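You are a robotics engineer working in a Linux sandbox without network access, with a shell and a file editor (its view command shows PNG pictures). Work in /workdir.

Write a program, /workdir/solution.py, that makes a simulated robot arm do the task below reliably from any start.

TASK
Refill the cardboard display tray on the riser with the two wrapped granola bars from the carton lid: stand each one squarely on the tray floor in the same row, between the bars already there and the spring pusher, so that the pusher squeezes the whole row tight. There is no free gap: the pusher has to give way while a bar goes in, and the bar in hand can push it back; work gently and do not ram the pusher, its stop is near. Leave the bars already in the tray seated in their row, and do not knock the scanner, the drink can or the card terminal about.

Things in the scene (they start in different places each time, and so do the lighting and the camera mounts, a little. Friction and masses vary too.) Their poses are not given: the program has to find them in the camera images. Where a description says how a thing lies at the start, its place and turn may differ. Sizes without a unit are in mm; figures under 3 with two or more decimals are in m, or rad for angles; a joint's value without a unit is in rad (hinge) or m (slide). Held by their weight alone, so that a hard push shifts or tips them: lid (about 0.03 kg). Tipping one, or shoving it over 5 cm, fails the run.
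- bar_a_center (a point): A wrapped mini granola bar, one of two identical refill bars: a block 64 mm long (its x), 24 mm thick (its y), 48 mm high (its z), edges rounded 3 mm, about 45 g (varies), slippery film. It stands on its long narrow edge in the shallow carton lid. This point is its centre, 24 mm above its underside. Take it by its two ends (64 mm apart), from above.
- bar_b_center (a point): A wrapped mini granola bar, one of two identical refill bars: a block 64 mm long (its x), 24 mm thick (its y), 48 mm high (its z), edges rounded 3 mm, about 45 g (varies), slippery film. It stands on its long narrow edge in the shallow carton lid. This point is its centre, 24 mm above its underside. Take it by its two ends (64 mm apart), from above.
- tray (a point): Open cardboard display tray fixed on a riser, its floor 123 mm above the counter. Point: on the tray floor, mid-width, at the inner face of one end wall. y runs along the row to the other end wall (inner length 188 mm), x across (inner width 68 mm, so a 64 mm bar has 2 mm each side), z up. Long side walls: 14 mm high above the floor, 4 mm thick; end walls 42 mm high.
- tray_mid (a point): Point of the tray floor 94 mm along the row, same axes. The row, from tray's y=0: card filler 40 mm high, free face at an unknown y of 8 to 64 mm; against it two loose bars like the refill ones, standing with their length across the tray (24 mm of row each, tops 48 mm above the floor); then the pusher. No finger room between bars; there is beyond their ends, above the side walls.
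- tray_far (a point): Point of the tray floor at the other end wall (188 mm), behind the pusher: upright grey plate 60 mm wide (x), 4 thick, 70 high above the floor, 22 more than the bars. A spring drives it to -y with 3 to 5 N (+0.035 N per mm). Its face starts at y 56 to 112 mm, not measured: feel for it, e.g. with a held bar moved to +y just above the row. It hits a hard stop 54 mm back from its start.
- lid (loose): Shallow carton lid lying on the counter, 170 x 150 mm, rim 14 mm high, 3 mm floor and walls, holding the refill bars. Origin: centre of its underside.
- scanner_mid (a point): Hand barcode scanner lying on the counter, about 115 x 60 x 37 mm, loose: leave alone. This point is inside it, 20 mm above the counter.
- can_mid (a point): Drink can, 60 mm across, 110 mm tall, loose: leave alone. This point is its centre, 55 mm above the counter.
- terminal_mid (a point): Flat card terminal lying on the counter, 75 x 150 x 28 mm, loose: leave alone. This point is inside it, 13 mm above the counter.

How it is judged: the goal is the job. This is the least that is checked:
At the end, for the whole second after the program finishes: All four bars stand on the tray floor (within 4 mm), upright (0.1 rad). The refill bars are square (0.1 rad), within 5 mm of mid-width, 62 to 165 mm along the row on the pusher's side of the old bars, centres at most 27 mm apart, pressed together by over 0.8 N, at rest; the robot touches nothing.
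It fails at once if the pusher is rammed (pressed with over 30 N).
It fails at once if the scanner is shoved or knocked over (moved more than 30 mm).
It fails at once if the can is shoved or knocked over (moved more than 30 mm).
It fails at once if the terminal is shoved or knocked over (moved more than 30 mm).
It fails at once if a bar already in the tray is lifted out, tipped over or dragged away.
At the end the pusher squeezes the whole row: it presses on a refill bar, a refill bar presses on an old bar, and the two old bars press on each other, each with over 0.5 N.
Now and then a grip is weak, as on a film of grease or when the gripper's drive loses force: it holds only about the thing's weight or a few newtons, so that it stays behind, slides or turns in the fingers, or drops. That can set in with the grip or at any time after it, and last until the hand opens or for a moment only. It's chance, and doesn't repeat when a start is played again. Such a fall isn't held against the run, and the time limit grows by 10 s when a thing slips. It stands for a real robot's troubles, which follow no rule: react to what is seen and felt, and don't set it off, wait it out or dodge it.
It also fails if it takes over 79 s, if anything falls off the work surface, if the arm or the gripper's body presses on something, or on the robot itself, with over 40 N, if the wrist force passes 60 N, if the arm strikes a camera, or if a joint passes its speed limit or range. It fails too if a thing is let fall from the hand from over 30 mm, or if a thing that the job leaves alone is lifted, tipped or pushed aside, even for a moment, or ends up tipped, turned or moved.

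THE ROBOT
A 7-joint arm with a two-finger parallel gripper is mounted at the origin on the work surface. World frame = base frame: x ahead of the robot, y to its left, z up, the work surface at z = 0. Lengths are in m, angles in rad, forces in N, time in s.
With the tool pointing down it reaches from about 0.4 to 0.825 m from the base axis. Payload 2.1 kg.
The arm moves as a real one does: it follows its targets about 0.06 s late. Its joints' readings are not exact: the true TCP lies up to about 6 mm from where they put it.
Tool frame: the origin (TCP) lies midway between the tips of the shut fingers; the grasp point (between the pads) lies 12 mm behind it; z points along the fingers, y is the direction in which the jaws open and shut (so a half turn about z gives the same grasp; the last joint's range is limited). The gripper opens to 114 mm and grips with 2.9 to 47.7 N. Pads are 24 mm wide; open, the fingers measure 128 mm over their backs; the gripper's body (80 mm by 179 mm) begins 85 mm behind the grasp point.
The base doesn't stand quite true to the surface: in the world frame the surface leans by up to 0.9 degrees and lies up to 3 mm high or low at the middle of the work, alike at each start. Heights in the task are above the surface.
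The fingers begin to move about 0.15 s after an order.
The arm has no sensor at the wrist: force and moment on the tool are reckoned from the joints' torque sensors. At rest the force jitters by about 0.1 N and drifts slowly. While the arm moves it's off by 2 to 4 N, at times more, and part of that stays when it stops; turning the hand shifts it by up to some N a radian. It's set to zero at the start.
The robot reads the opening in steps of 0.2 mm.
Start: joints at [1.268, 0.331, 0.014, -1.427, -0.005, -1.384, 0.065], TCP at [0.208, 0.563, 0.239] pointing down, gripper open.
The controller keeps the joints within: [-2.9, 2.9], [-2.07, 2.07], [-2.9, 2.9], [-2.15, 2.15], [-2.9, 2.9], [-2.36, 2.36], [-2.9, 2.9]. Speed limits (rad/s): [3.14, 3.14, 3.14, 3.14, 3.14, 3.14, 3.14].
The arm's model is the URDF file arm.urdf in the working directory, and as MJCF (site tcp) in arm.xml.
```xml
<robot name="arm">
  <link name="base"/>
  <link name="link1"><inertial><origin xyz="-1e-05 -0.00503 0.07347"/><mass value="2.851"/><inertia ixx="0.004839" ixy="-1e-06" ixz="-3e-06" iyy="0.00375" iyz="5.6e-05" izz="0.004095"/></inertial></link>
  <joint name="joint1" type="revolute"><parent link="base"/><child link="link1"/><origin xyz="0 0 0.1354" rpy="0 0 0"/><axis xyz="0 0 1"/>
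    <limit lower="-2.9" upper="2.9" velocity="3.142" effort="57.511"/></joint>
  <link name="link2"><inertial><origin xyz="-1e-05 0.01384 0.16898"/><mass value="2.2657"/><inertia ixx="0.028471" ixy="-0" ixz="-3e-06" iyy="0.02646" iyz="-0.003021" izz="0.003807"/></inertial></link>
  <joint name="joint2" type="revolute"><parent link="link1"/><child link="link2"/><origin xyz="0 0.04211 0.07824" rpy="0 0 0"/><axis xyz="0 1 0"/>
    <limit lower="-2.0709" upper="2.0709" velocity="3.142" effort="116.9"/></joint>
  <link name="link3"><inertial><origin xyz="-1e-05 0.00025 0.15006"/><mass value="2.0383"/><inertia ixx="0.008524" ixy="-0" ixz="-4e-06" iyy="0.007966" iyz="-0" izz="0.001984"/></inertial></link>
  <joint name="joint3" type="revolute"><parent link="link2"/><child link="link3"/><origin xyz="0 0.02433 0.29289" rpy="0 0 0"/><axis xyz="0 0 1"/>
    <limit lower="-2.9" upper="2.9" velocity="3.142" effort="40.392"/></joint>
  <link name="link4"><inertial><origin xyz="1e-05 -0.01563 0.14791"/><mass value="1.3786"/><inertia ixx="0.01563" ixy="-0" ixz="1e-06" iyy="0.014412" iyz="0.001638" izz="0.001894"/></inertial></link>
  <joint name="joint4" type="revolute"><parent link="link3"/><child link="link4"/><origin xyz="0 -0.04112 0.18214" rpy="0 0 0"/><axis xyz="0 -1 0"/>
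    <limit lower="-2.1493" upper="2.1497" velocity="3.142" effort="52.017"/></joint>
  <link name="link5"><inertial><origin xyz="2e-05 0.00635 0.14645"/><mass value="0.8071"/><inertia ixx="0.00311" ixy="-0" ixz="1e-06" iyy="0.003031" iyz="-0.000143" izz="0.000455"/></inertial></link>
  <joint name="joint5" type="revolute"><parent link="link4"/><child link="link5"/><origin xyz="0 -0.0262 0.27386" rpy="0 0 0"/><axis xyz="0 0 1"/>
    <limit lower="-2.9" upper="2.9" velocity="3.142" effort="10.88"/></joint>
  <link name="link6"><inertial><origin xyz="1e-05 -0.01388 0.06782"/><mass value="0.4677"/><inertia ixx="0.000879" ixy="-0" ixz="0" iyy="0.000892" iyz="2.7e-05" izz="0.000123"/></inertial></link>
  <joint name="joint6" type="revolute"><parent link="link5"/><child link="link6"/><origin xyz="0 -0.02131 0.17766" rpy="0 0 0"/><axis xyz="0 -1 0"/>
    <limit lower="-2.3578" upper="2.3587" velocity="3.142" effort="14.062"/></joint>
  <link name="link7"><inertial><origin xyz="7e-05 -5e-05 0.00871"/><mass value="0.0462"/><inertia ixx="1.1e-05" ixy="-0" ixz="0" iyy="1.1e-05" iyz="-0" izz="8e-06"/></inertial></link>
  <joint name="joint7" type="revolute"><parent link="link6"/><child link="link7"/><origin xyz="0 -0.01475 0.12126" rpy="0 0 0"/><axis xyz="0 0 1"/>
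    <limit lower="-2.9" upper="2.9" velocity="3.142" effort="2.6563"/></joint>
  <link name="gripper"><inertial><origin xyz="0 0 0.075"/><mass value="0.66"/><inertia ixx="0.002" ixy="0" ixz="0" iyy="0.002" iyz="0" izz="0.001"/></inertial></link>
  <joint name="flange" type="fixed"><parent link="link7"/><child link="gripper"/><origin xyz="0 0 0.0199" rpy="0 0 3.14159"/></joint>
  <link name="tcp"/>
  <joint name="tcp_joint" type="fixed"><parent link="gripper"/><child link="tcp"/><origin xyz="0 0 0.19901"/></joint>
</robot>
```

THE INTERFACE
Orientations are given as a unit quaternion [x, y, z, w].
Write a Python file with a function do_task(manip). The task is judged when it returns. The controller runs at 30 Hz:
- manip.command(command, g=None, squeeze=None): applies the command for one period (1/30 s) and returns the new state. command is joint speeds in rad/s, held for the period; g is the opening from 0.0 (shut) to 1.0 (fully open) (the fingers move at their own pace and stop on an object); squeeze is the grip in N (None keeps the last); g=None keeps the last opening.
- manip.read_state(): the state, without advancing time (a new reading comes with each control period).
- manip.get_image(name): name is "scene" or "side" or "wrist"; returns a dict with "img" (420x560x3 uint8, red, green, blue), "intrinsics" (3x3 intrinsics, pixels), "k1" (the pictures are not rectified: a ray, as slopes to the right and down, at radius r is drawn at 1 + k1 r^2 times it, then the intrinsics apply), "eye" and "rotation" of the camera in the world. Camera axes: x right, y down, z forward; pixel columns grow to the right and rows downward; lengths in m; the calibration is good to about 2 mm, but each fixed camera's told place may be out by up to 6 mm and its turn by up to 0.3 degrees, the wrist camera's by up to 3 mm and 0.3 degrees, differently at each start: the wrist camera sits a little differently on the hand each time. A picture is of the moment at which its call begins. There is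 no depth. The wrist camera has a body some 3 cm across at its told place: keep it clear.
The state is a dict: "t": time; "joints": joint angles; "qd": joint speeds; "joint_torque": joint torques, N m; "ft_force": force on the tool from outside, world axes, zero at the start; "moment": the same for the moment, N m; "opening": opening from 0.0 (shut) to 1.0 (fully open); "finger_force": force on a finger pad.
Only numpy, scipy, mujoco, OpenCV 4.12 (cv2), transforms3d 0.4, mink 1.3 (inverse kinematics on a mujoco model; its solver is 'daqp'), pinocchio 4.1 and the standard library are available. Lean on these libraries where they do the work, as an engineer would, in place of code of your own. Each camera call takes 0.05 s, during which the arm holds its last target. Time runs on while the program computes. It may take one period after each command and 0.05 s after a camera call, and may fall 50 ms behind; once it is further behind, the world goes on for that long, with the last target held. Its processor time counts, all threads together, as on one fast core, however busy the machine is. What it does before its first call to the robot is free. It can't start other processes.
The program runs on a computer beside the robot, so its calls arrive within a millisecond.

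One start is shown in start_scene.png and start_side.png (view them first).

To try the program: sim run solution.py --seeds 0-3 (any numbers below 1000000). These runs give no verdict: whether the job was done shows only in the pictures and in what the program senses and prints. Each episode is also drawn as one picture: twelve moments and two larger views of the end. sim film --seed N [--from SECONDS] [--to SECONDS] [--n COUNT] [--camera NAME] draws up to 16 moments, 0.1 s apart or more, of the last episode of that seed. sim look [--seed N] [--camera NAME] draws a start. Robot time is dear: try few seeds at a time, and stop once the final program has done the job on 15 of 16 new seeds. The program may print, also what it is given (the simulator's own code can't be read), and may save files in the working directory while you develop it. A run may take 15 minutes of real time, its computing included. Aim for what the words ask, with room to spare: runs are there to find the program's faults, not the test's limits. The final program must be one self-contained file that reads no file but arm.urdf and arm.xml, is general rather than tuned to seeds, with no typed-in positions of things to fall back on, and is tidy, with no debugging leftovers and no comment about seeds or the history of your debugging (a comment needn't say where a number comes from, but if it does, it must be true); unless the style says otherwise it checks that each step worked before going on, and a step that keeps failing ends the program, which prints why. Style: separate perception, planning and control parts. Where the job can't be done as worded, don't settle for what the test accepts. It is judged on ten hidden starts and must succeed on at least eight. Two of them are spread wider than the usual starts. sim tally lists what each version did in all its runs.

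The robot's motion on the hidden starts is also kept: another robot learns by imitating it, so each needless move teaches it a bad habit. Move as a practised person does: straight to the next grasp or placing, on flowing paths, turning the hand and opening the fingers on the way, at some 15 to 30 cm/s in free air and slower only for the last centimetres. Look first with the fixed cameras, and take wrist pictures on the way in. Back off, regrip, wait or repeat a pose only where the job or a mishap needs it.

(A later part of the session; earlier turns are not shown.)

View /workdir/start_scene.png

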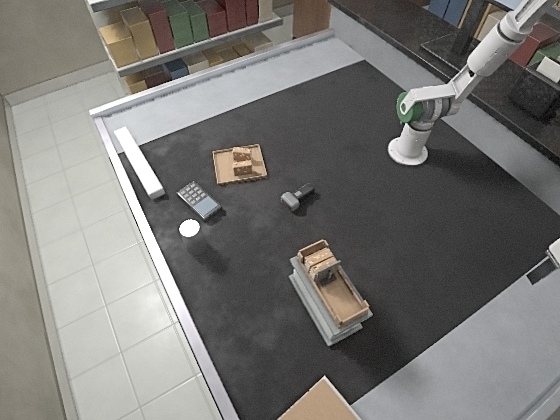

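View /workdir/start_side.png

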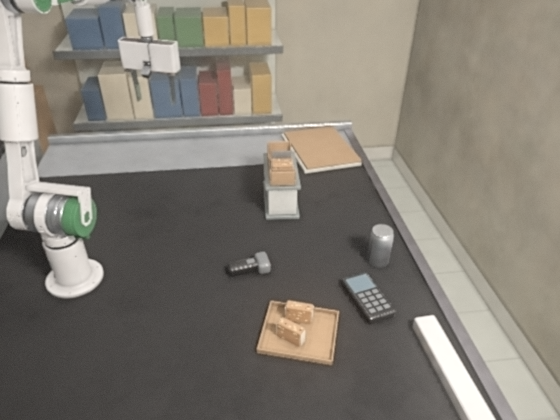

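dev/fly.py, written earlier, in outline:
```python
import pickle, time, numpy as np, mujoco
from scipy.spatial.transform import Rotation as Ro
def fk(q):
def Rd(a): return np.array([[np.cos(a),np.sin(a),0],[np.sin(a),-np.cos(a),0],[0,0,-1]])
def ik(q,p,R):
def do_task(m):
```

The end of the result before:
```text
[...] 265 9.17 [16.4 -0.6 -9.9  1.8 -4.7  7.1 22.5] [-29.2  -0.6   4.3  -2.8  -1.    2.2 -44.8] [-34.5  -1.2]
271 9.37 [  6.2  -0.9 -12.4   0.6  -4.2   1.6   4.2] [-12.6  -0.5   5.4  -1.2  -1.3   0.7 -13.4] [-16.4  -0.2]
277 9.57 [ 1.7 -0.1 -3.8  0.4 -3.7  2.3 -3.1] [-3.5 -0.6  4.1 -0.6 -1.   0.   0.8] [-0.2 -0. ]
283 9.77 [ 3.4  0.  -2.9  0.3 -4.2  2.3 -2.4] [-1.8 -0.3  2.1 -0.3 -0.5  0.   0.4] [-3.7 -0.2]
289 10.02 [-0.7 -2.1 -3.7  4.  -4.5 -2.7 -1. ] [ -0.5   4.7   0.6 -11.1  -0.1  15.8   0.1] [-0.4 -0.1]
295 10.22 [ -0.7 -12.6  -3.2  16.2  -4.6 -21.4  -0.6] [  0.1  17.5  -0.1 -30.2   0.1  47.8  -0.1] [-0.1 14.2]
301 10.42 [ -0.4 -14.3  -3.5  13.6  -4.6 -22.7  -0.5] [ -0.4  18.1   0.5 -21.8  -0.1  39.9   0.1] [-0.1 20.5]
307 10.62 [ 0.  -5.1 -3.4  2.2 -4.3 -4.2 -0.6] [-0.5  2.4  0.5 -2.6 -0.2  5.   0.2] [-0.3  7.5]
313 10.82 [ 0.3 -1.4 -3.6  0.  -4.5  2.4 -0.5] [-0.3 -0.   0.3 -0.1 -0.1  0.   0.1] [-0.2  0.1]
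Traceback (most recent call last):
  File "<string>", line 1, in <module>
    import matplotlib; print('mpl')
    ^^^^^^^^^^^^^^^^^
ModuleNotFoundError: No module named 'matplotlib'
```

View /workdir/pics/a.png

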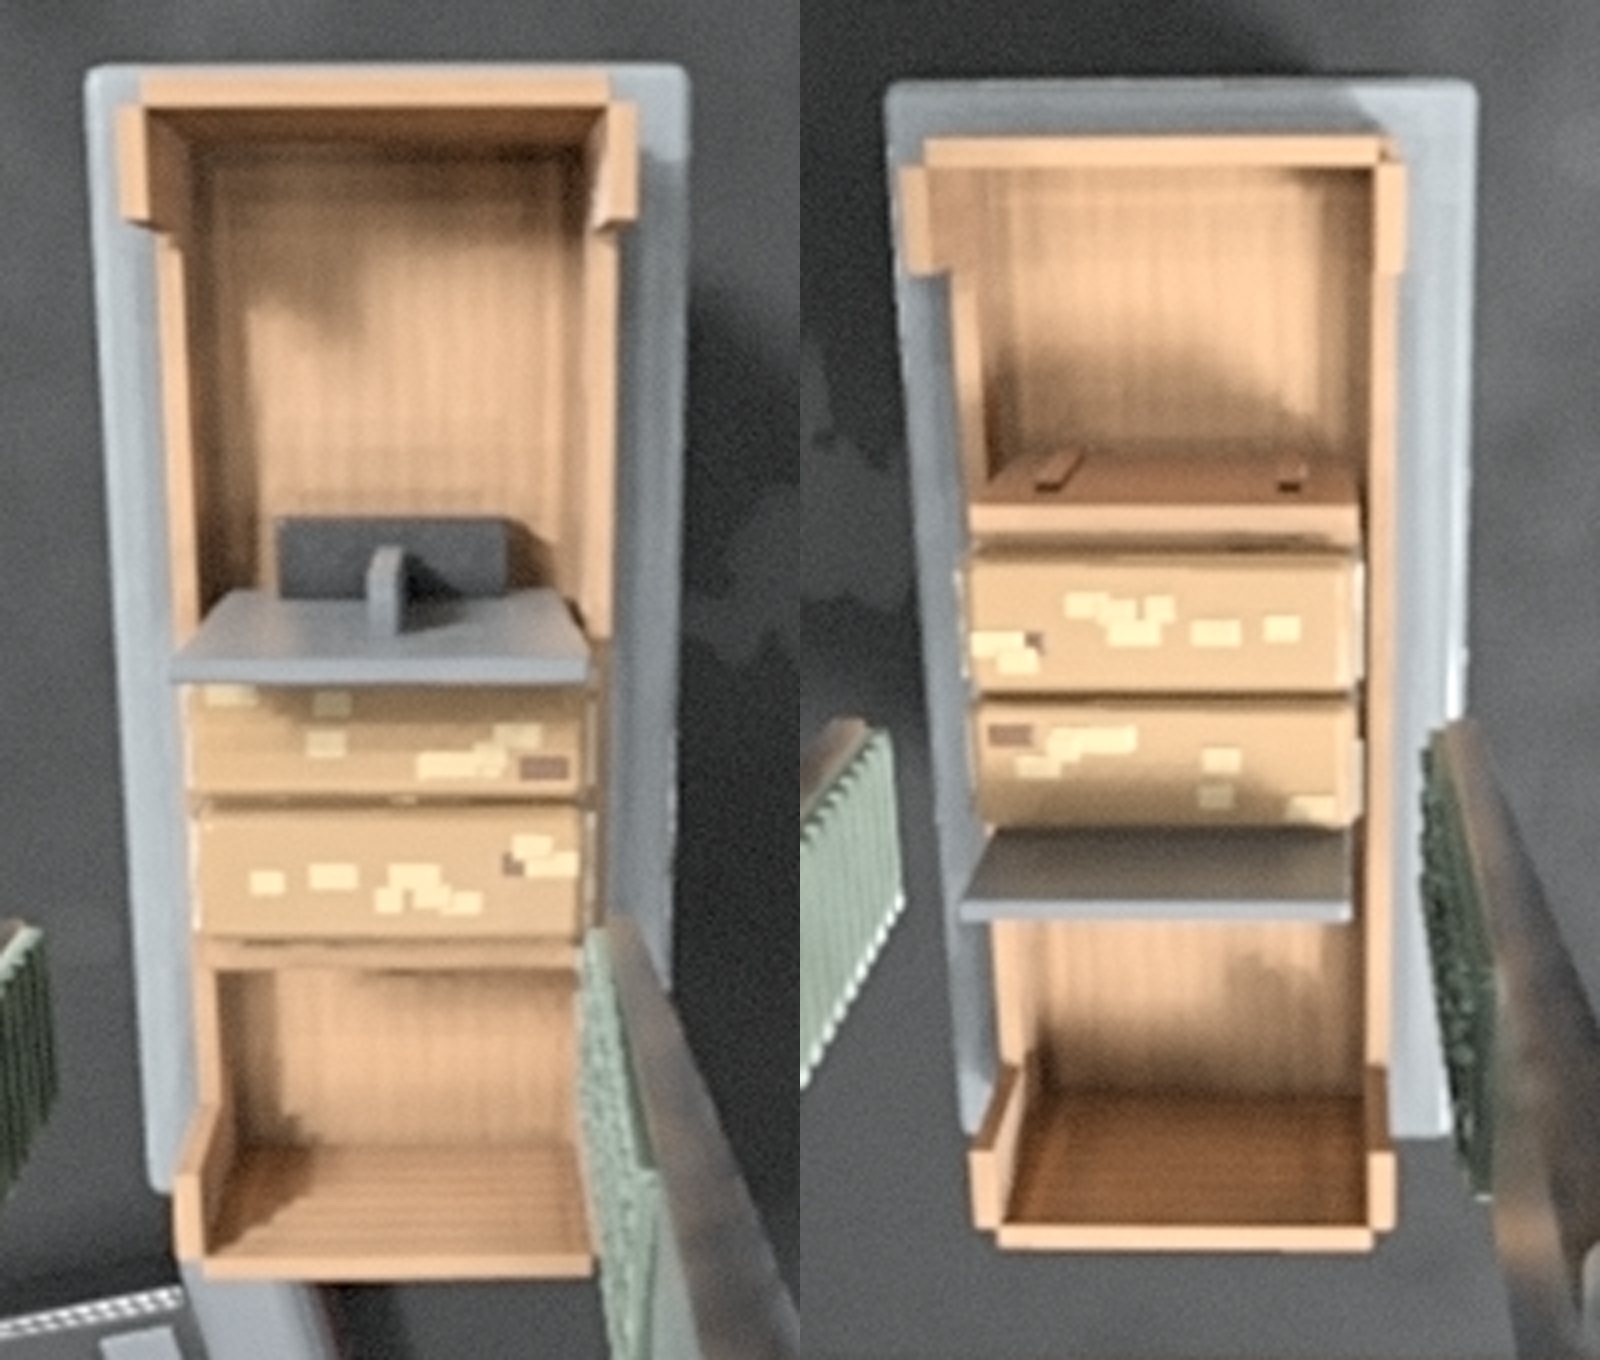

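```bash
cd /workdir; cat > dev/t4.py <<'E'
import pickle,cv2,numpy as np,sys
log,pics=pickle.load(open('data/fly.pkl','rb'))
def f(im):
    a=cv2.GaussianBlur(im.astype(np.float32),(0,0),.7);R,G,B=a[...,0],a[...,1],a[...,2]
    c=(R-B)/(R+B+10);h=(G-B)/np.maximum(R-B,8)*(c>.1)
    g=lambda x:np.dstack([np.clip(x*255,0,255).astype(np.uint8)]*3)
    return np.vstack([im,g(c*2.5),g((h-.3)*2.2)])
o=[f(pics[7][0]['img'][50:300,120:400]),f(pics[2][0]['img'][100:350,120:400])]
for s,c,y,x in[(6,'side',230,250),(8,'side',300,280),(11,'side',290,210),(6,'scene',160,190),(11,'scene',100,210)]:
    im=pickle.load(open(f'data/s{s}.pkl','rb'))[c]['img'];o.append(cv2.resize(f(im[y:y+100,x:x+112]),(280,750),interpolation=cv2.INTER_CUBIC))
cv2.imwrite('pics/a.png',np.hstack(o)[...,::-1])
W=[pickle.load(open(f'data/s{s}.pkl','rb'))['wrist']['img'] for s in range(20)]
L=[cv2.resize(np.hstack([w[240:380,30:140],w[240:380,345:425]]),None,fx=2,fy=2,interpolation=cv2.INTER_CUBIC) for w in W]
cv2.imwrite('pics/b.png',np.vstack([np.hstack(L[i*5:i*5+5]) for i in range(4)])[...,::-1])
m=np.mean(W,0).astype(np.uint8);cv2.imwrite('pics/c.png',cv2.resize(m[220:],None,fx=3,fy=3,interpolation=cv2.INTER_CUBIC)[...,::-1])
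E
python dev/t4.py
```

View /workdir/pics/a.png

View /workdir/pics/b.png

View /workdir/pics/c.png

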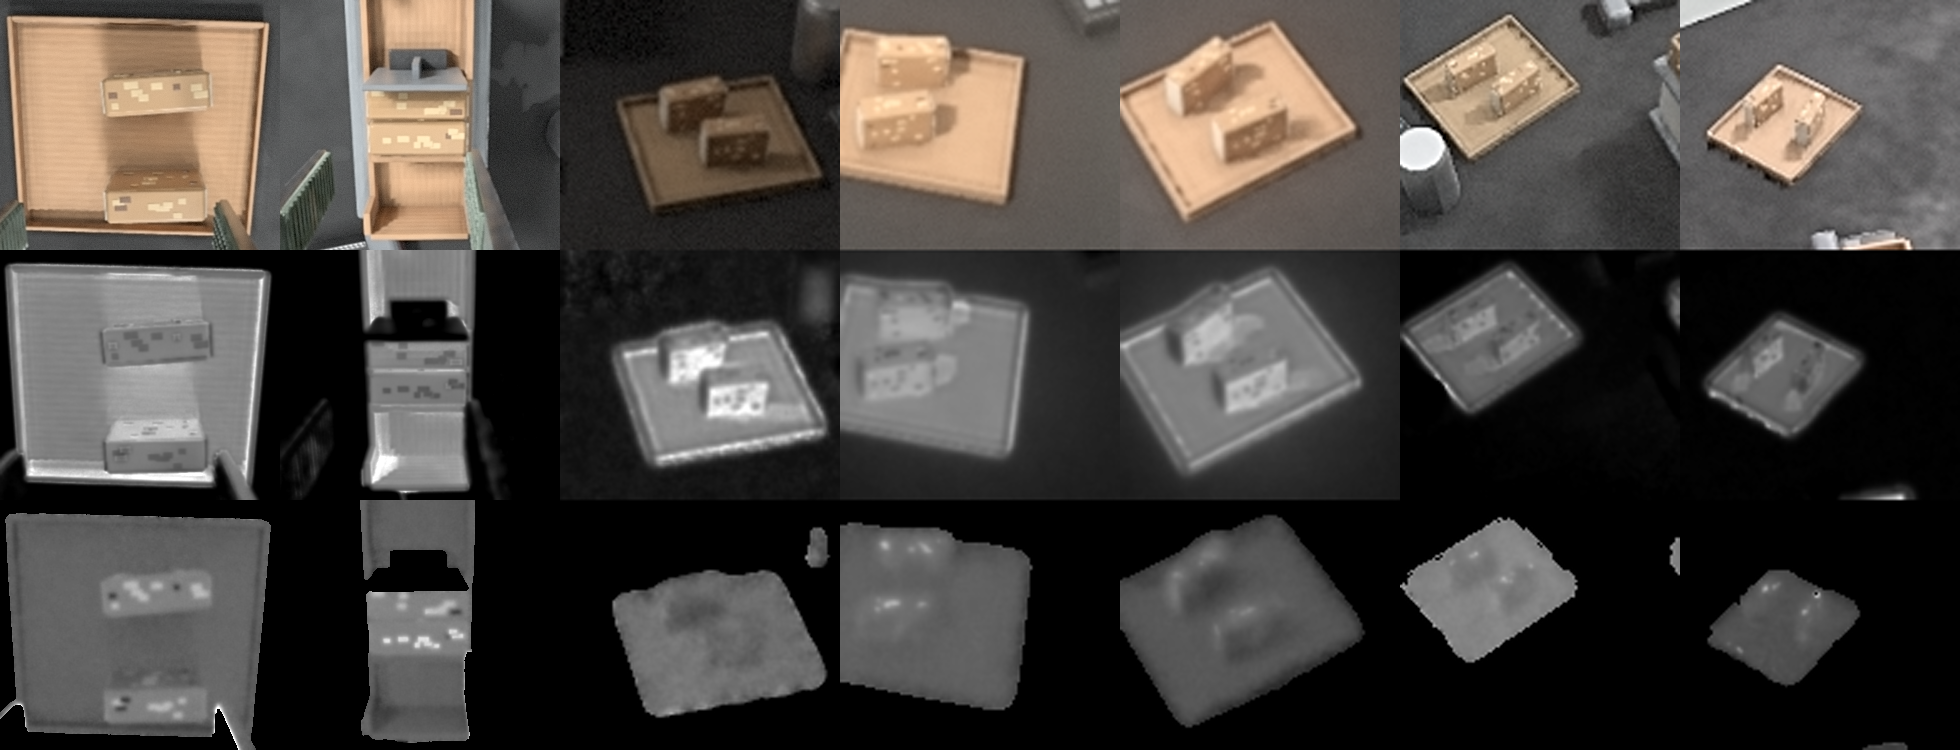

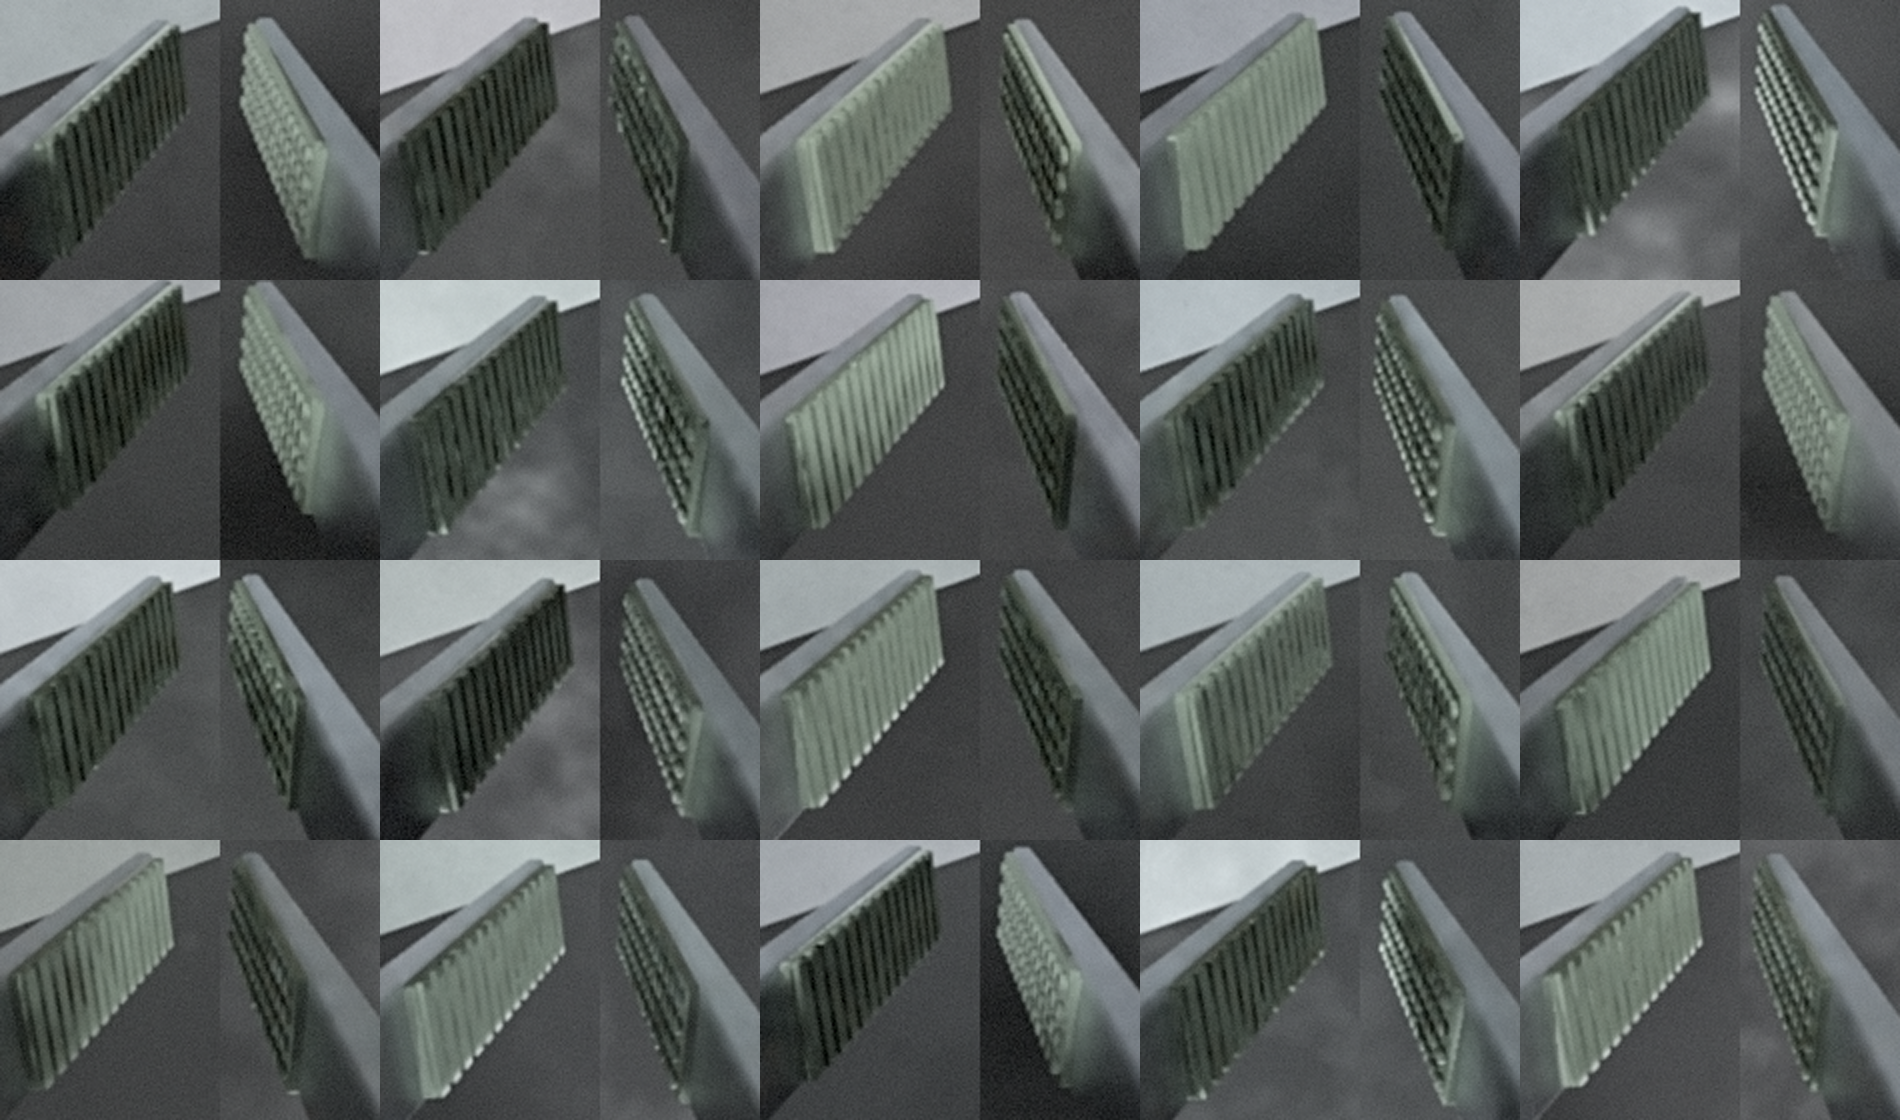

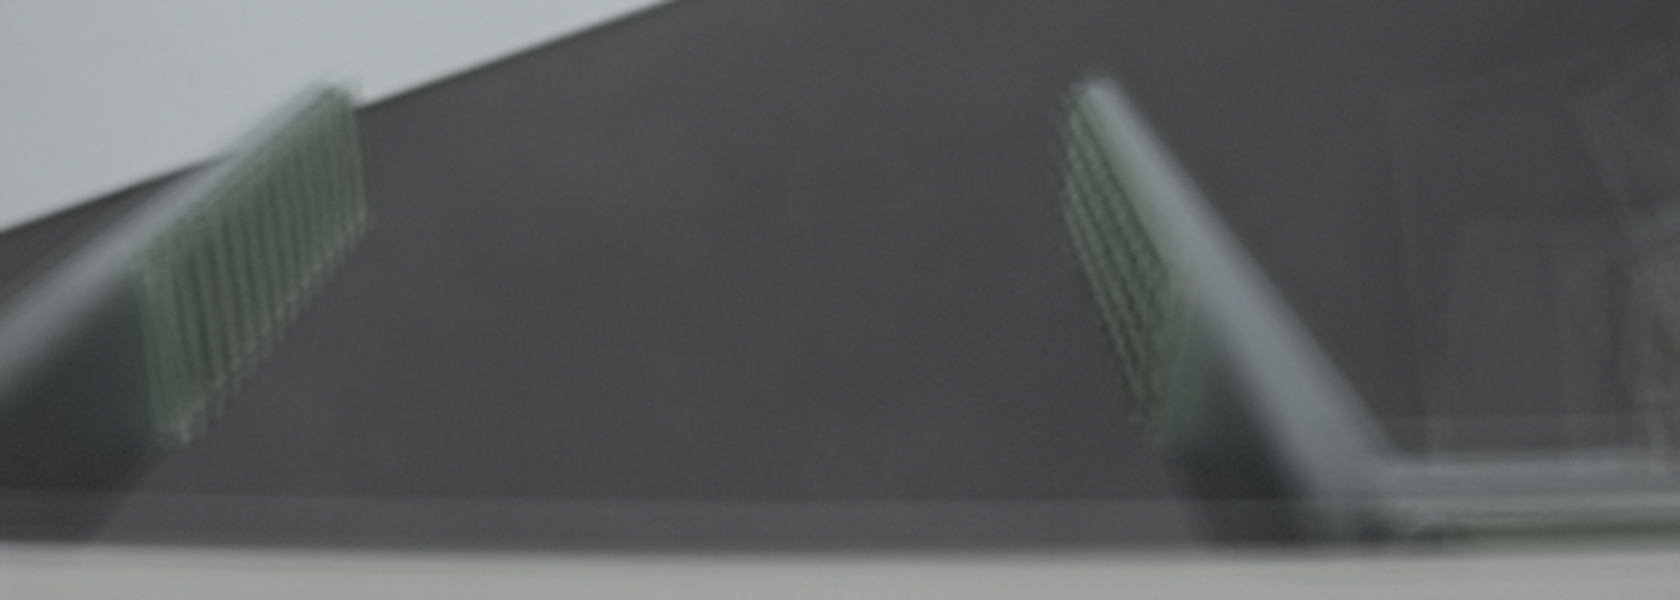

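```bash
cd /workdir; cat > dev/p_perc.py <<'E'
"""Refill a spring-pusher display tray with two granola bars.

Perception fits box models to the camera pictures, control plays overlapping smooth strokes
through inverse kinematics, planning turns poses into hand targets, and the job ties them together.
Lengths are in m, angles in rad, forces in N.
"""
import time
from collections import deque, namedtuple
from functools import cached_property

import cv2
import mink
import mujoco
import numpy as np
from scipy.spatial.transform import Rotation

cv2.setNumThreads(1)

MM = 1e-3
BAR = np.array([64, 24, 48]) * MM
BAR_ROUNDING = 3 * MM
LID = np.array([170, 150, 14]) * MM
LID_FLOOR = 3 * MM
TRAY_FLOOR = 123 * MM
TRAY_LENGTH = 188 * MM
PUSHER_START = (56 * MM, 112 * MM)
PUSHER_HEIGHT = 70 * MM
FULL_OPENING = 114 * MM


# ---------------------------------------------------------------------------------- geometry

def pose(position=(0, 0, 0), rotation=np.eye(3)):
    T = np.eye(4)
    T[:3, :3], T[:3, 3] = rotation, position
    return T


def turn(axis, angle):
    return Rotation.from_euler(axis, angle).as_matrix()


def apply(T, points):
    return np.asarray(points) @ T[:3, :3].T + T[:3, 3]


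def heading(vector):
    return np.arctan2(vector[1], vector[0])


def wrap(angle, period=2 * np.pi):
    return (angle + period / 2) % period - period / 2


def unit(vectors):
    return vectors / (np.linalg.norm(vectors, axis=-1, keepdims=True) + 1e-12)


inv = np.linalg.inv


# -------------------------------------------------------------------------------- perception

GREY, TAN, GREEN, IGNORED = range(4)


class Solid:
    """Boxes (x0, x1, y0, y1, z0, z1 in mm, colour, whether it slides along y) at a pose."""

    def __init__(self, T, boxes):
        boxes = np.array(boxes, float)
        self.T = T
        self.low, self.high = boxes[:, 0:6:2] * MM, boxes[:, 1:6:2] * MM
        self.colour, self.slides = boxes[:, 6].astype(int), boxes[:, 7]

    def cast(self, eye, rays):
        """Distance to, and colour of, the first box along each ray."""
        origin = apply(inv(self.T), eye)
        step = 1 / (rays @ self.T[:3, :3] + 1e-12)
        near, far = -np.inf, np.inf
        for k in range(3):
            a = np.outer(step[:, k], self.low[:, k] - origin[k])
            b = np.outer(step[:, k], self.high[:, k] - origin[k])
            near, far = np.maximum(near, np.minimum(a, b)), np.minimum(far, np.maximum(a, b))
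        near = np.where((near < far) & (near > 0), near, np.inf)
        return near.min(1), self.colour[near.argmin(1)]

    def edges(self, spacing):
        """The boxes' edges in short pieces: middles, half-length vectors, outward signs, box numbers."""
        pieces = []
        for box, (low, high) in enumerate(zip(self.low, self.high)):
            for axis in range(3):
                length = high[axis] - low[axis]
                count = int(round(length / spacing))
                if count == 0:
                    continue
                for signs in ((1, 1), (1, -1), (-1, 1), (-1, -1)):
                    rows = np.zeros((count, 10))
                    rows[:, 6 + (axis + 1) % 3], rows[:, 6 + (axis + 2) % 3] = signs
                    rows[:, :3] = (low + high + rows[0, 6:9] * (high - low)) / 2
                    rows[:, axis] = low[axis] + (np.arange(count) + 0.5) * length / count
                    rows[:, 3 + axis], rows[:, 9] = 0.4 * length / count, box
                    pieces.append(rows)
        pieces = np.vstack(pieces)
        return pieces[:, :3], pieces[:, 3:6], pieces[:, 6:9], pieces[:, 9].astype(int)


def cast(solids, eye, points):
    rays = unit(points - eye)
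    depth, colour = np.full(len(rays), np.inf), np.full(len(rays), GREY)
    for solid in solids:
        d, c = solid.cast(eye, rays)
        depth, colour = np.minimum(depth, d), np.where(d < depth, c, colour)
    return depth, colour


def row_boxes(pusher, bars):
    y = pusher / MM
    return [(-30, 30, y, y + 4, 1, 70, GREY, 1),
            (-21, 21, y + 4, y + 20, 0, 6, GREY, 1),
            (-32, 32, y - 24 * bars, y, 0, 47, TAN, 0)]


def tray_solid(T, pusher=None, bars=2):
    """The tray; with the pusher's face given, also the pusher and the row of bars before it."""
    boxes = [(-38, 38, -4, 192, -3, 0, TAN, 0), (-34, 34, -4, 0, 0, 42, TAN, 0), (-34, 34, 188, 192, 0, 42, TAN, 0)]
    for x in (-38, 34):
        boxes += [(x, x + 4, 0, 188, 0, 14, TAN, 0), (x, x + 4, 0, 16, 14, 42, TAN, 0),
                  (x, x + 4, 172, 188, 14, 42, TAN, 0)]
    return Solid(T, boxes + (row_boxes(pusher, bars) if pusher is not None else []))


def bar_solid(T, colour=TAN, inset=0.0):
    x, y, z = (BAR / 2 - inset) / MM
    return Solid(T, [(-x, x, -y, y, -z, z, colour, 0)])


def hand_solid(T, opening, pad=IGNORED, metal=IGNORED):
    y = opening / MM / 2
    return Solid(T, [(-12, 12, y, y + 2, -45, 0, pad, 0), (-12, 12, -y - 2, -y, -45, 0, pad, 0),
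                     (-12, 12, y + 2, y + 7, -80, 0, metal, 0), (-12, 12, -y - 7, -y - 2, -80, 0, metal, 0),
                     (-22, 22, -90, 90, -97, -75, IGNORED, 0), (-40, 40, -90, 90, -160, -97, IGNORED, 0)])


class View:
    """One picture with its camera."""

    def __init__(self, shot):
        self.rgb = shot["img"].astype(np.float32)
        self.K, self.k1 = np.asarray(shot["intrinsics"]), shot["k1"]
        self.T = pose(shot["eye"], Rotation.from_quat(shot["rotation"]).as_matrix())
        self.hand = None
        self.opening = None

    @property
    def eye(self):
        return self.T[:3, 3]

    def project(self, points):
        local = (points - self.eye) @ self.T[:3, :3]
        slopes = np.clip(local[..., :2] / np.maximum(local[..., 2:], 1e-3), -1.2, 1.2)
        slopes = slopes * (1 + self.k1 * (slopes ** 2).sum(-1, keepdims=True))
        return slopes * np.diag(self.K)[:2] + self.K[:2, 2]

    def inside(self, pixels, margin=2):
        return ((pixels > margin) & (pixels < np.array(self.rgb.shape[1::-1]) - 1 - margin)).all(-1)

    @staticmethod
    def sample(image, pixels):
        return cv2.remap(image, pixels.astype(np.float32), None, cv2.INTER_LINEAR, borderMode=cv2.BORDER_REPLICATE)

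    @cached_property
    def smooth(self):
        return cv2.GaussianBlur(self.rgb, (0, 0), 0.7)

    @cached_property
    def tanness(self):
        """0 on the counter and on grey things, 1 on cardboard and on bars."""
        red, _, blue = cv2.split(self.smooth)
        warmth = (red - blue) / (red + blue + 20)
        return np.clip((warmth - np.median(warmth[::4, ::4]) - 0.04) / 0.08, 0, 1)


def ground_grid(centre, half, step, z):
    xs, ys = (np.arange(c - h, c + h, step) for c, h in zip(centre, half))
    return np.dstack([*np.meshgrid(xs, ys), np.full((len(ys), len(xs)), z)])


def rectangle_kernel(size, yaw, step, ring):
    """Mean inside a turned rectangle minus mean over a ring around it."""
    reach = int((np.hypot(*size) / 2 + ring) / step) + 1
    x, y = np.meshgrid(*[np.arange(-reach, reach + 1) * step] * 2)
    out = np.maximum(abs(x * np.cos(yaw) + y * np.sin(yaw)) - size[0] / 2,
                     abs(y * np.cos(yaw) - x * np.sin(yaw)) - size[1] / 2)
    inner = np.clip(0.5 - out / step, 0, 1)
    outer = np.clip(0.5 - (out - ring) / step, 0, 1) - inner
    return (inner / inner.sum() - outer / outer.sum()).astype(np.float32)


def match_rectangle(evidence, size, step, ring, turns=18):
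    """For every cell, the best score of a rectangle centred there, and its yaw."""
    yaws = np.arange(turns) * np.pi / turns
    scores = np.array([cv2.filter2D(evidence, -1, rectangle_kernel(size, yaw, step, ring)) for yaw in yaws])
    return scores.max(0), yaws[scores.argmax(0)]


Outline = namedtuple("Outline", "middle half side slides")
Fit = namedtuple("Fit", "T slide support")


def colour_outline(view, solid, others, colour, spacing):
    """Visible edge pieces of a solid that have the given colour on just one side."""
    middle, half, _, box = solid.edges(spacing)
    solids, world = [solid, *others], apply(solid.T, middle)
    distance = np.linalg.norm(world - view.eye, axis=1)
    seen = (cast(solids, view.eye, world)[0] > distance - 0.5 * MM) & view.inside(view.project(world), 4)
    middle, half, box, world, distance = (a[seen] for a in (middle, half, box, world, distance))
    along = half @ solid.T[:3, :3].T
    across = unit(np.cross(along, world - view.eye)) * (distance / view.K[0, 0])[:, None]
    probes = np.array([[world + s * 0.2 * across, world + s * 2.5 * across + along, world + s * 2.5 * across - along]
                       for s in (1, -1)])
    colours = cast(solids, view.eye, probes.reshape(-1, 3))[1].reshape(2, 3, -1)
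    has, lacks = (colours == colour).all(1), (colours != colour).all(1)
    side = (has[0] & lacks[1]).astype(float) - (has[1] & lacks[0])
    keep = (side != 0) & (colours != IGNORED).all((0, 1))
    return Outline(middle[keep], half[keep], side[keep], solid.slides[box[keep]])


def fit_outline(view, T, outline, response, spread, ranges):
    """Move a pose until its outline lies on the picture's edges (robust Gauss-Newton).

    spread: prior deviations of shift (3), turn (3) and slide, in the solid's frame.
    response: maps colour profiles across the pieces, and their sides, to edge strength.
    ranges: search distance in pixels for each round.
    """
    if len(outline.middle) < 4:
        return Fit(T, 0.0, 0.0)
    pivot = outline.middle.mean(0)
    arms = outline.middle - pivot
    moves = np.zeros((len(arms), 7, 3))
    moves[:, :3], moves[:, 3:6], moves[:, 6, 1] = np.eye(3), np.cross(np.eye(3), arms[:, None]), outline.slides
    x, spread = np.zeros(7), np.maximum(spread, 1e-7)

    def moved():
        R = Rotation.from_rotvec(x[3:6]).as_matrix()
        return T @ pose(x[:3] + pivot - R @ pivot, R)

    for reach in ranges:
        now = moved()
        world = apply(now, outline.middle + x[6] * moves[:, 6])
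        half = outline.half @ now[:3, :3].T
        centre = view.project(world)
        along = view.project(world + half) - centre
        normal = unit(np.c_[along[:, 1], -along[:, 0]])
        offsets = np.arange(-reach - 2, reach + 2.25, 0.5)
        pixels = (centre[:, None, None] + np.linspace(-1, 1, 7)[:, None, None] * along[:, None, None]
                  + offsets[:, None] * normal[:, None, None])
        profiles = view.sample(view.smooth, pixels.reshape(len(centre), -1, 2))
        profiles = profiles.reshape(len(centre), 7, -1, 3).mean(1)
        strength, offsets = response(profiles[:, 2:] - profiles[:, :-2], outline.side), offsets[1:-1]
        inner = strength[:, 1:-1]
        peaks = (inner >= strength[:, 2:]) & (inner >= strength[:, :-2])
        best = (inner * peaks * np.exp(-0.5 * (offsets[1:-1] / reach) ** 2)).argmax(1) + 1
        before, peak, after = (strength[np.arange(len(best)), best + k] for k in (-1, 0, 1))
        error = offsets[best] + np.clip(0.25 * (after - before) / np.maximum(2 * peak - before - after, 1e-6), -0.5, 0.5)
        trust = np.clip(peak, 0, 1) ** 2
        shifted = view.project(world[:, None] + 1e-4 * moves @ now[:3, :3].T)
        J = ((shifted - centre[:, None]) * normal[:, None]).sum(-1) / 1e-4
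        step = np.zeros(7)
        for scale in (reach / 2, reach / 4, reach / 4):
            weight = trust / (1 + ((error - J @ step) / scale) ** 2) ** 2 / 0.6 ** 2
            step = np.linalg.solve(J.T @ (weight[:, None] * J) + np.diag(spread ** -2),
                                   J.T @ (weight * error) - x / spread ** 2)
        x += step
    return Fit(moved(), x[6], float(np.mean((abs(error - J @ step) < 1.3) & (peak > 0.35))))


def tan_edge(gradient, side):
    return side[:, None] * (gradient[..., 0] - gradient[..., 2]) / 8


def green_edge(gradient, side):
    return side[:, None] * (gradient[..., 1] - (gradient[..., 0] + gradient[..., 2]) / 2) / 1.5


def find_rectangle(views, z, size):
    """Pose of the tan rectangle that the fixed cameras both see at height z, within the arm's reach."""
    step = 7 * MM
    grid = ground_grid((0.5, 0), (0.45, 0.75), step, z)
    pixels = [view.project(grid) for view in views]
    seen = np.array([view.inside(p) for view, p in zip(views, pixels)])
    tan = np.array([view.sample(view.tanness, p) for view, p in zip(views, pixels)])
    evidence = (np.where(seen, tan, 1).min(0) * seen.any(0)).astype(np.float32)
    score, yaw = match_rectangle(evidence, size, step, 25 * MM)
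    score[np.linalg.norm(grid[..., :2], axis=-1) > 0.85] = 0
    cell = np.unravel_index(score.argmax(), score.shape)
    return pose(grid[cell], turn("z", yaw[cell])), score[cell]


def find_tray(views):
    """Tray pose and pusher position from the fixed cameras, or None."""
    T, score = find_rectangle(views, TRAY_FLOOR + 20 * MM, (80 * MM, 200 * MM))
    if score < 0.35:
        return None
    T = T @ pose((0, -TRAY_LENGTH / 2, -20 * MM))
    flip = pose((0, TRAY_LENGTH, 0), turn("z", np.pi))
    starts = np.arange(PUSHER_START[0] - 4 * MM, PUSHER_START[1] + 5 * MM, 3 * MM)
    agreement, fits = np.zeros((2, len(starts))), []
    for view in views:
        outline = colour_outline(view, tray_solid(T), [], TAN, 16 * MM)
        fit = fit_outline(view, T, outline, tan_edge, [0.02, 0.02, 0, 0, 0, 0.2, 0], (8, 5, 3, 2))
        fits.append(fit)
        strip = apply(fit.T, ground_grid((0, 0.094), (0.02, 0.09), 3 * MM, 45 * MM).reshape(-1, 3))
        grey = 1 - view.sample(view.tanness, view.project(strip)[None])[0]
        for i, way in enumerate((fit.T, fit.T @ flip)):
            for j, start in enumerate(starts):
                depth, colour = cast([Solid(way, row_boxes(start, 2))], view.eye, strip)
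                agreement[i, j] += (grey - 0.4)[np.isfinite(depth) & (colour == GREY)].sum()
    i, j = np.unravel_index(agreement.argmax(), agreement.shape)
    return (fits[0].T @ flip if i else fits[0].T), starts[j], agreement, fits


def find_lid(views):
    T, score = find_rectangle(views, LID[2], LID[:2])
    return T @ pose((0, 0, -LID[2])) if score > 0.45 else None
E
cat > dev/viz.py <<'E'
import cv2,numpy as np,pickle
np.set_printoptions(precision=4,suppress=True,linewidth=200)
def crop(S,view,centre,hw,sc,draw=()):
    c=view.project(np.array(centre)); x0,y0=int(c[0]-hw[0]),int(c[1]-hw[1])
    M=np.array([[sc,0,-x0*sc],[0,sc,-y0*sc]],float)
    im=cv2.warpAffine(view.rgb.astype(np.uint8),M,(int(2*hw[0]*sc),int(2*hw[1]*sc)),flags=cv2.INTER_CUBIC)
    for T,o,sl,col in draw:
        m=o.middle+np.outer(o.slides*sl,[0,1,0])
        a=(view.project(S.apply(T,m-o.half*.6))-[x0,y0])*sc;b=(view.project(S.apply(T,m+o.half*.6))-[x0,y0])*sc
        for p,q in zip(a,b): cv2.line(im,tuple((p*16).astype(int)),tuple((q*16).astype(int)),col,1,cv2.LINE_AA,4)
    return im
def sheet(ims,n,name):
    ims=list(ims)
    while len(ims)%n: ims.append(np.zeros_like(ims[0]))
    cv2.imwrite('/workdir/pics/'+name,np.vstack([np.hstack(ims[i:i+n]) for i in range(0,len(ims),n)])[...,::-1])
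E
cat > dev/t5.py <<'E'
import sys,time;sys.path.insert(0,'dev')
import p_perc as S;from viz import *
ims=[]
for s in range(20):
    D=pickle.load(open(f'data/s{s}.pkl','rb'));t=time.process_time()
    V=[S.View(D['scene']),S.View(D['side'])]
    T,p,ag,fits=S.find_tray(V);L=S.find_lid(V);t=time.process_time()-t
    print(s,T[:3,3],round(np.degrees(S.heading(T[:3,1]))),round(p*1e3),ag.max(1),[round(f.support,2) for f in fits],(fits[0].T-fits[1].T)[:2,3],L[:2,3],round(np.degrees(S.heading(L[:3,0]))),round(t,3))
    o=S.colour_outline(V[0],S.tray_solid(T,p),[],S.TAN,.012)
    ims.append(crop(S,V[0],S.apply(T,[0,.094,.02]),(60,55),3,[(T,o,0,(255,0,0))]))
sheet(ims,5,'a.png')
# pad corners from the mean picture
import fly
p,R=fly.fk(D['state']['joints']);v=S.View(D['wrist']);C=S.inv(S.pose(p,R))@v.T
for px,y in [((118.3,250),-.057),((124,291.7),-.057),((52,307),-.057),((62,366.7),-.057),((358,249),.057),((355,288),.057),((392,312),.057),((385,366),.057)]:
    r=(np.array(px)-v.K[:2,2])/v.K[0,0];r=r/(1+v.k1*r@r);d=C[:3,:3]@[*r,1];print((C[:3,3]+d*(y-C[1,3])/d[1])*1e3)
E
python dev/t5.py
```

View /workdir/pics/a.png

```text
0 [0.608  0.0334 0.123 ] 71 106 [-140.7018   72.5496] [1.0, 0.93] [-0.0047 -0.0021] [ 0.491 -0.253] 10 0.104
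1 [0.5743 0.1481 0.123 ] 108 79 [  29.1817 -116.0614] [0.91, 0.84] [0.002  0.0065] [ 0.547 -0.309] 170 0.083
2 [ 0.262  -0.6993  0.123 ] 0 97 [ 84.7859 117.7288] [0.55, 0.0] [-0.0075 -0.0418] [ 0.603 -0.232] 30 0.077
3 [0.5763 0.1853 0.123 ] 93 82 [  15.1302 -167.9286] [0.92, 0.93] [-0.0008  0.0121] [ 0.554 -0.141] 170 0.08
4 [-0.0456 -0.7277  0.123 ] 0 115 [ 91.7938 212.0138] [0.29, 0.0] [-0.0086 -0.0333] [ 0.449 -0.204] 10 0.076
5 [0.5532 0.1322 0.123 ] 82 76 [-151.6835   40.0224] [0.93, 0.93] [ 0.0001 -0.0081] [ 0.477 -0.246] 0 0.078
6 [0.4324 0.0381 0.123 ] 85 94 [-108.6401   67.2957] [0.9, 0.95] [-0.003  -0.0057] [ 0.631 -0.12 ] 10 0.078
7 [0.5753 0.0076 0.123 ] 78 115 [-202.5215  -18.2018] [0.58, 0.95] [-0.0092 -0.0404] [ 0.498 -0.141] 40 0.078
8 [0.5498 0.2044 0.123 ] 101 76 [121.1666 -16.1134] [0.9, 0.84] [0.0054 0.0084] [ 0.603 -0.302] 160 0.079
9 [0.6479 0.0596 0.123 ] 101 109 [  59.1056 -109.2993] [0.93, 0.76] [0.0025 0.0007] [ 0.589 -0.288] 10 0.079
10 [-0.0311 -0.6945  0.123 ] 11 115 [ 90.092  165.1305] [0.25, 0.0] [-0.0115  0.007 ] [ 0.484 -0.281] 150 0.076
11 [0.526 0.076 0.123] 71 106 [-46.8573 101.8853] [1.0, 0.86] [-0.002 -0.008] [ 0.456 -0.26 ] 20 0.08
12 [0.5552 0.1698 0.123 ] 77 70 [-47.6511 103.8772] [0.95, 0.96] [ 0.0074 -0.0013] [ 0.407 -0.162] 20 0.079
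13 [0.5761 0.1981 0.123 ] 80 109 [-42.2421  86.0036] [0.95, 0.84] [-0.0012 -0.0015] [ 0.554 -0.211] 160 0.078
14 [-0.0109 -0.6984  0.123 ] -2 115 [ 86.735  193.5618] [0.23, 0.0] [-0.0021 -0.0321] [ 0.442 -0.155] 0 0.076
15 [0.507  0.2538 0.123 ] 72 64 [-73.3621  62.5926] [0.9, 0.86] [0.002 0.004] [ 0.498 -0.379] 0 0.078
16 [0.422  0.2188 0.123 ] 84 58 [-27.6882  90.0169] [0.93, 0.95] [0.0053 0.0109] [ 0.568 -0.155] 20 0.078
17 [ 0.294  -0.6831  0.123 ] -90 58 [179.252 228.6  ] [0.24, 0.0] [-0.0086 -0.0271] [ 0.449 -0.106] 170 0.075
18 [0.5548 0.066  0.123 ] 73 88 [-85.3826  93.2829] [0.98, 0.95] [ 0.0027 -0.0079] [ 0.456 -0.211] 20 0.078
19 [0.3896 0.1508 0.123 ] 72 97 [-62.801   87.7067] [0.9, 0.82] [-0.004   0.0037] [ 0.512 -0.197] 0 0.078
[  8.1198 -57.       0.3682]
[-14.6385 -57.       1.294 ]
[  9.176  -57.     -58.2871]
[-14.5935 -57.     -58.711 ]
[ 13.1837  57.     -11.9116]
[ -7.0103  57.     -10.0211]
[ 13.1436  57.     -68.3242]
[ -8.4931  57.     -65.9269]
```

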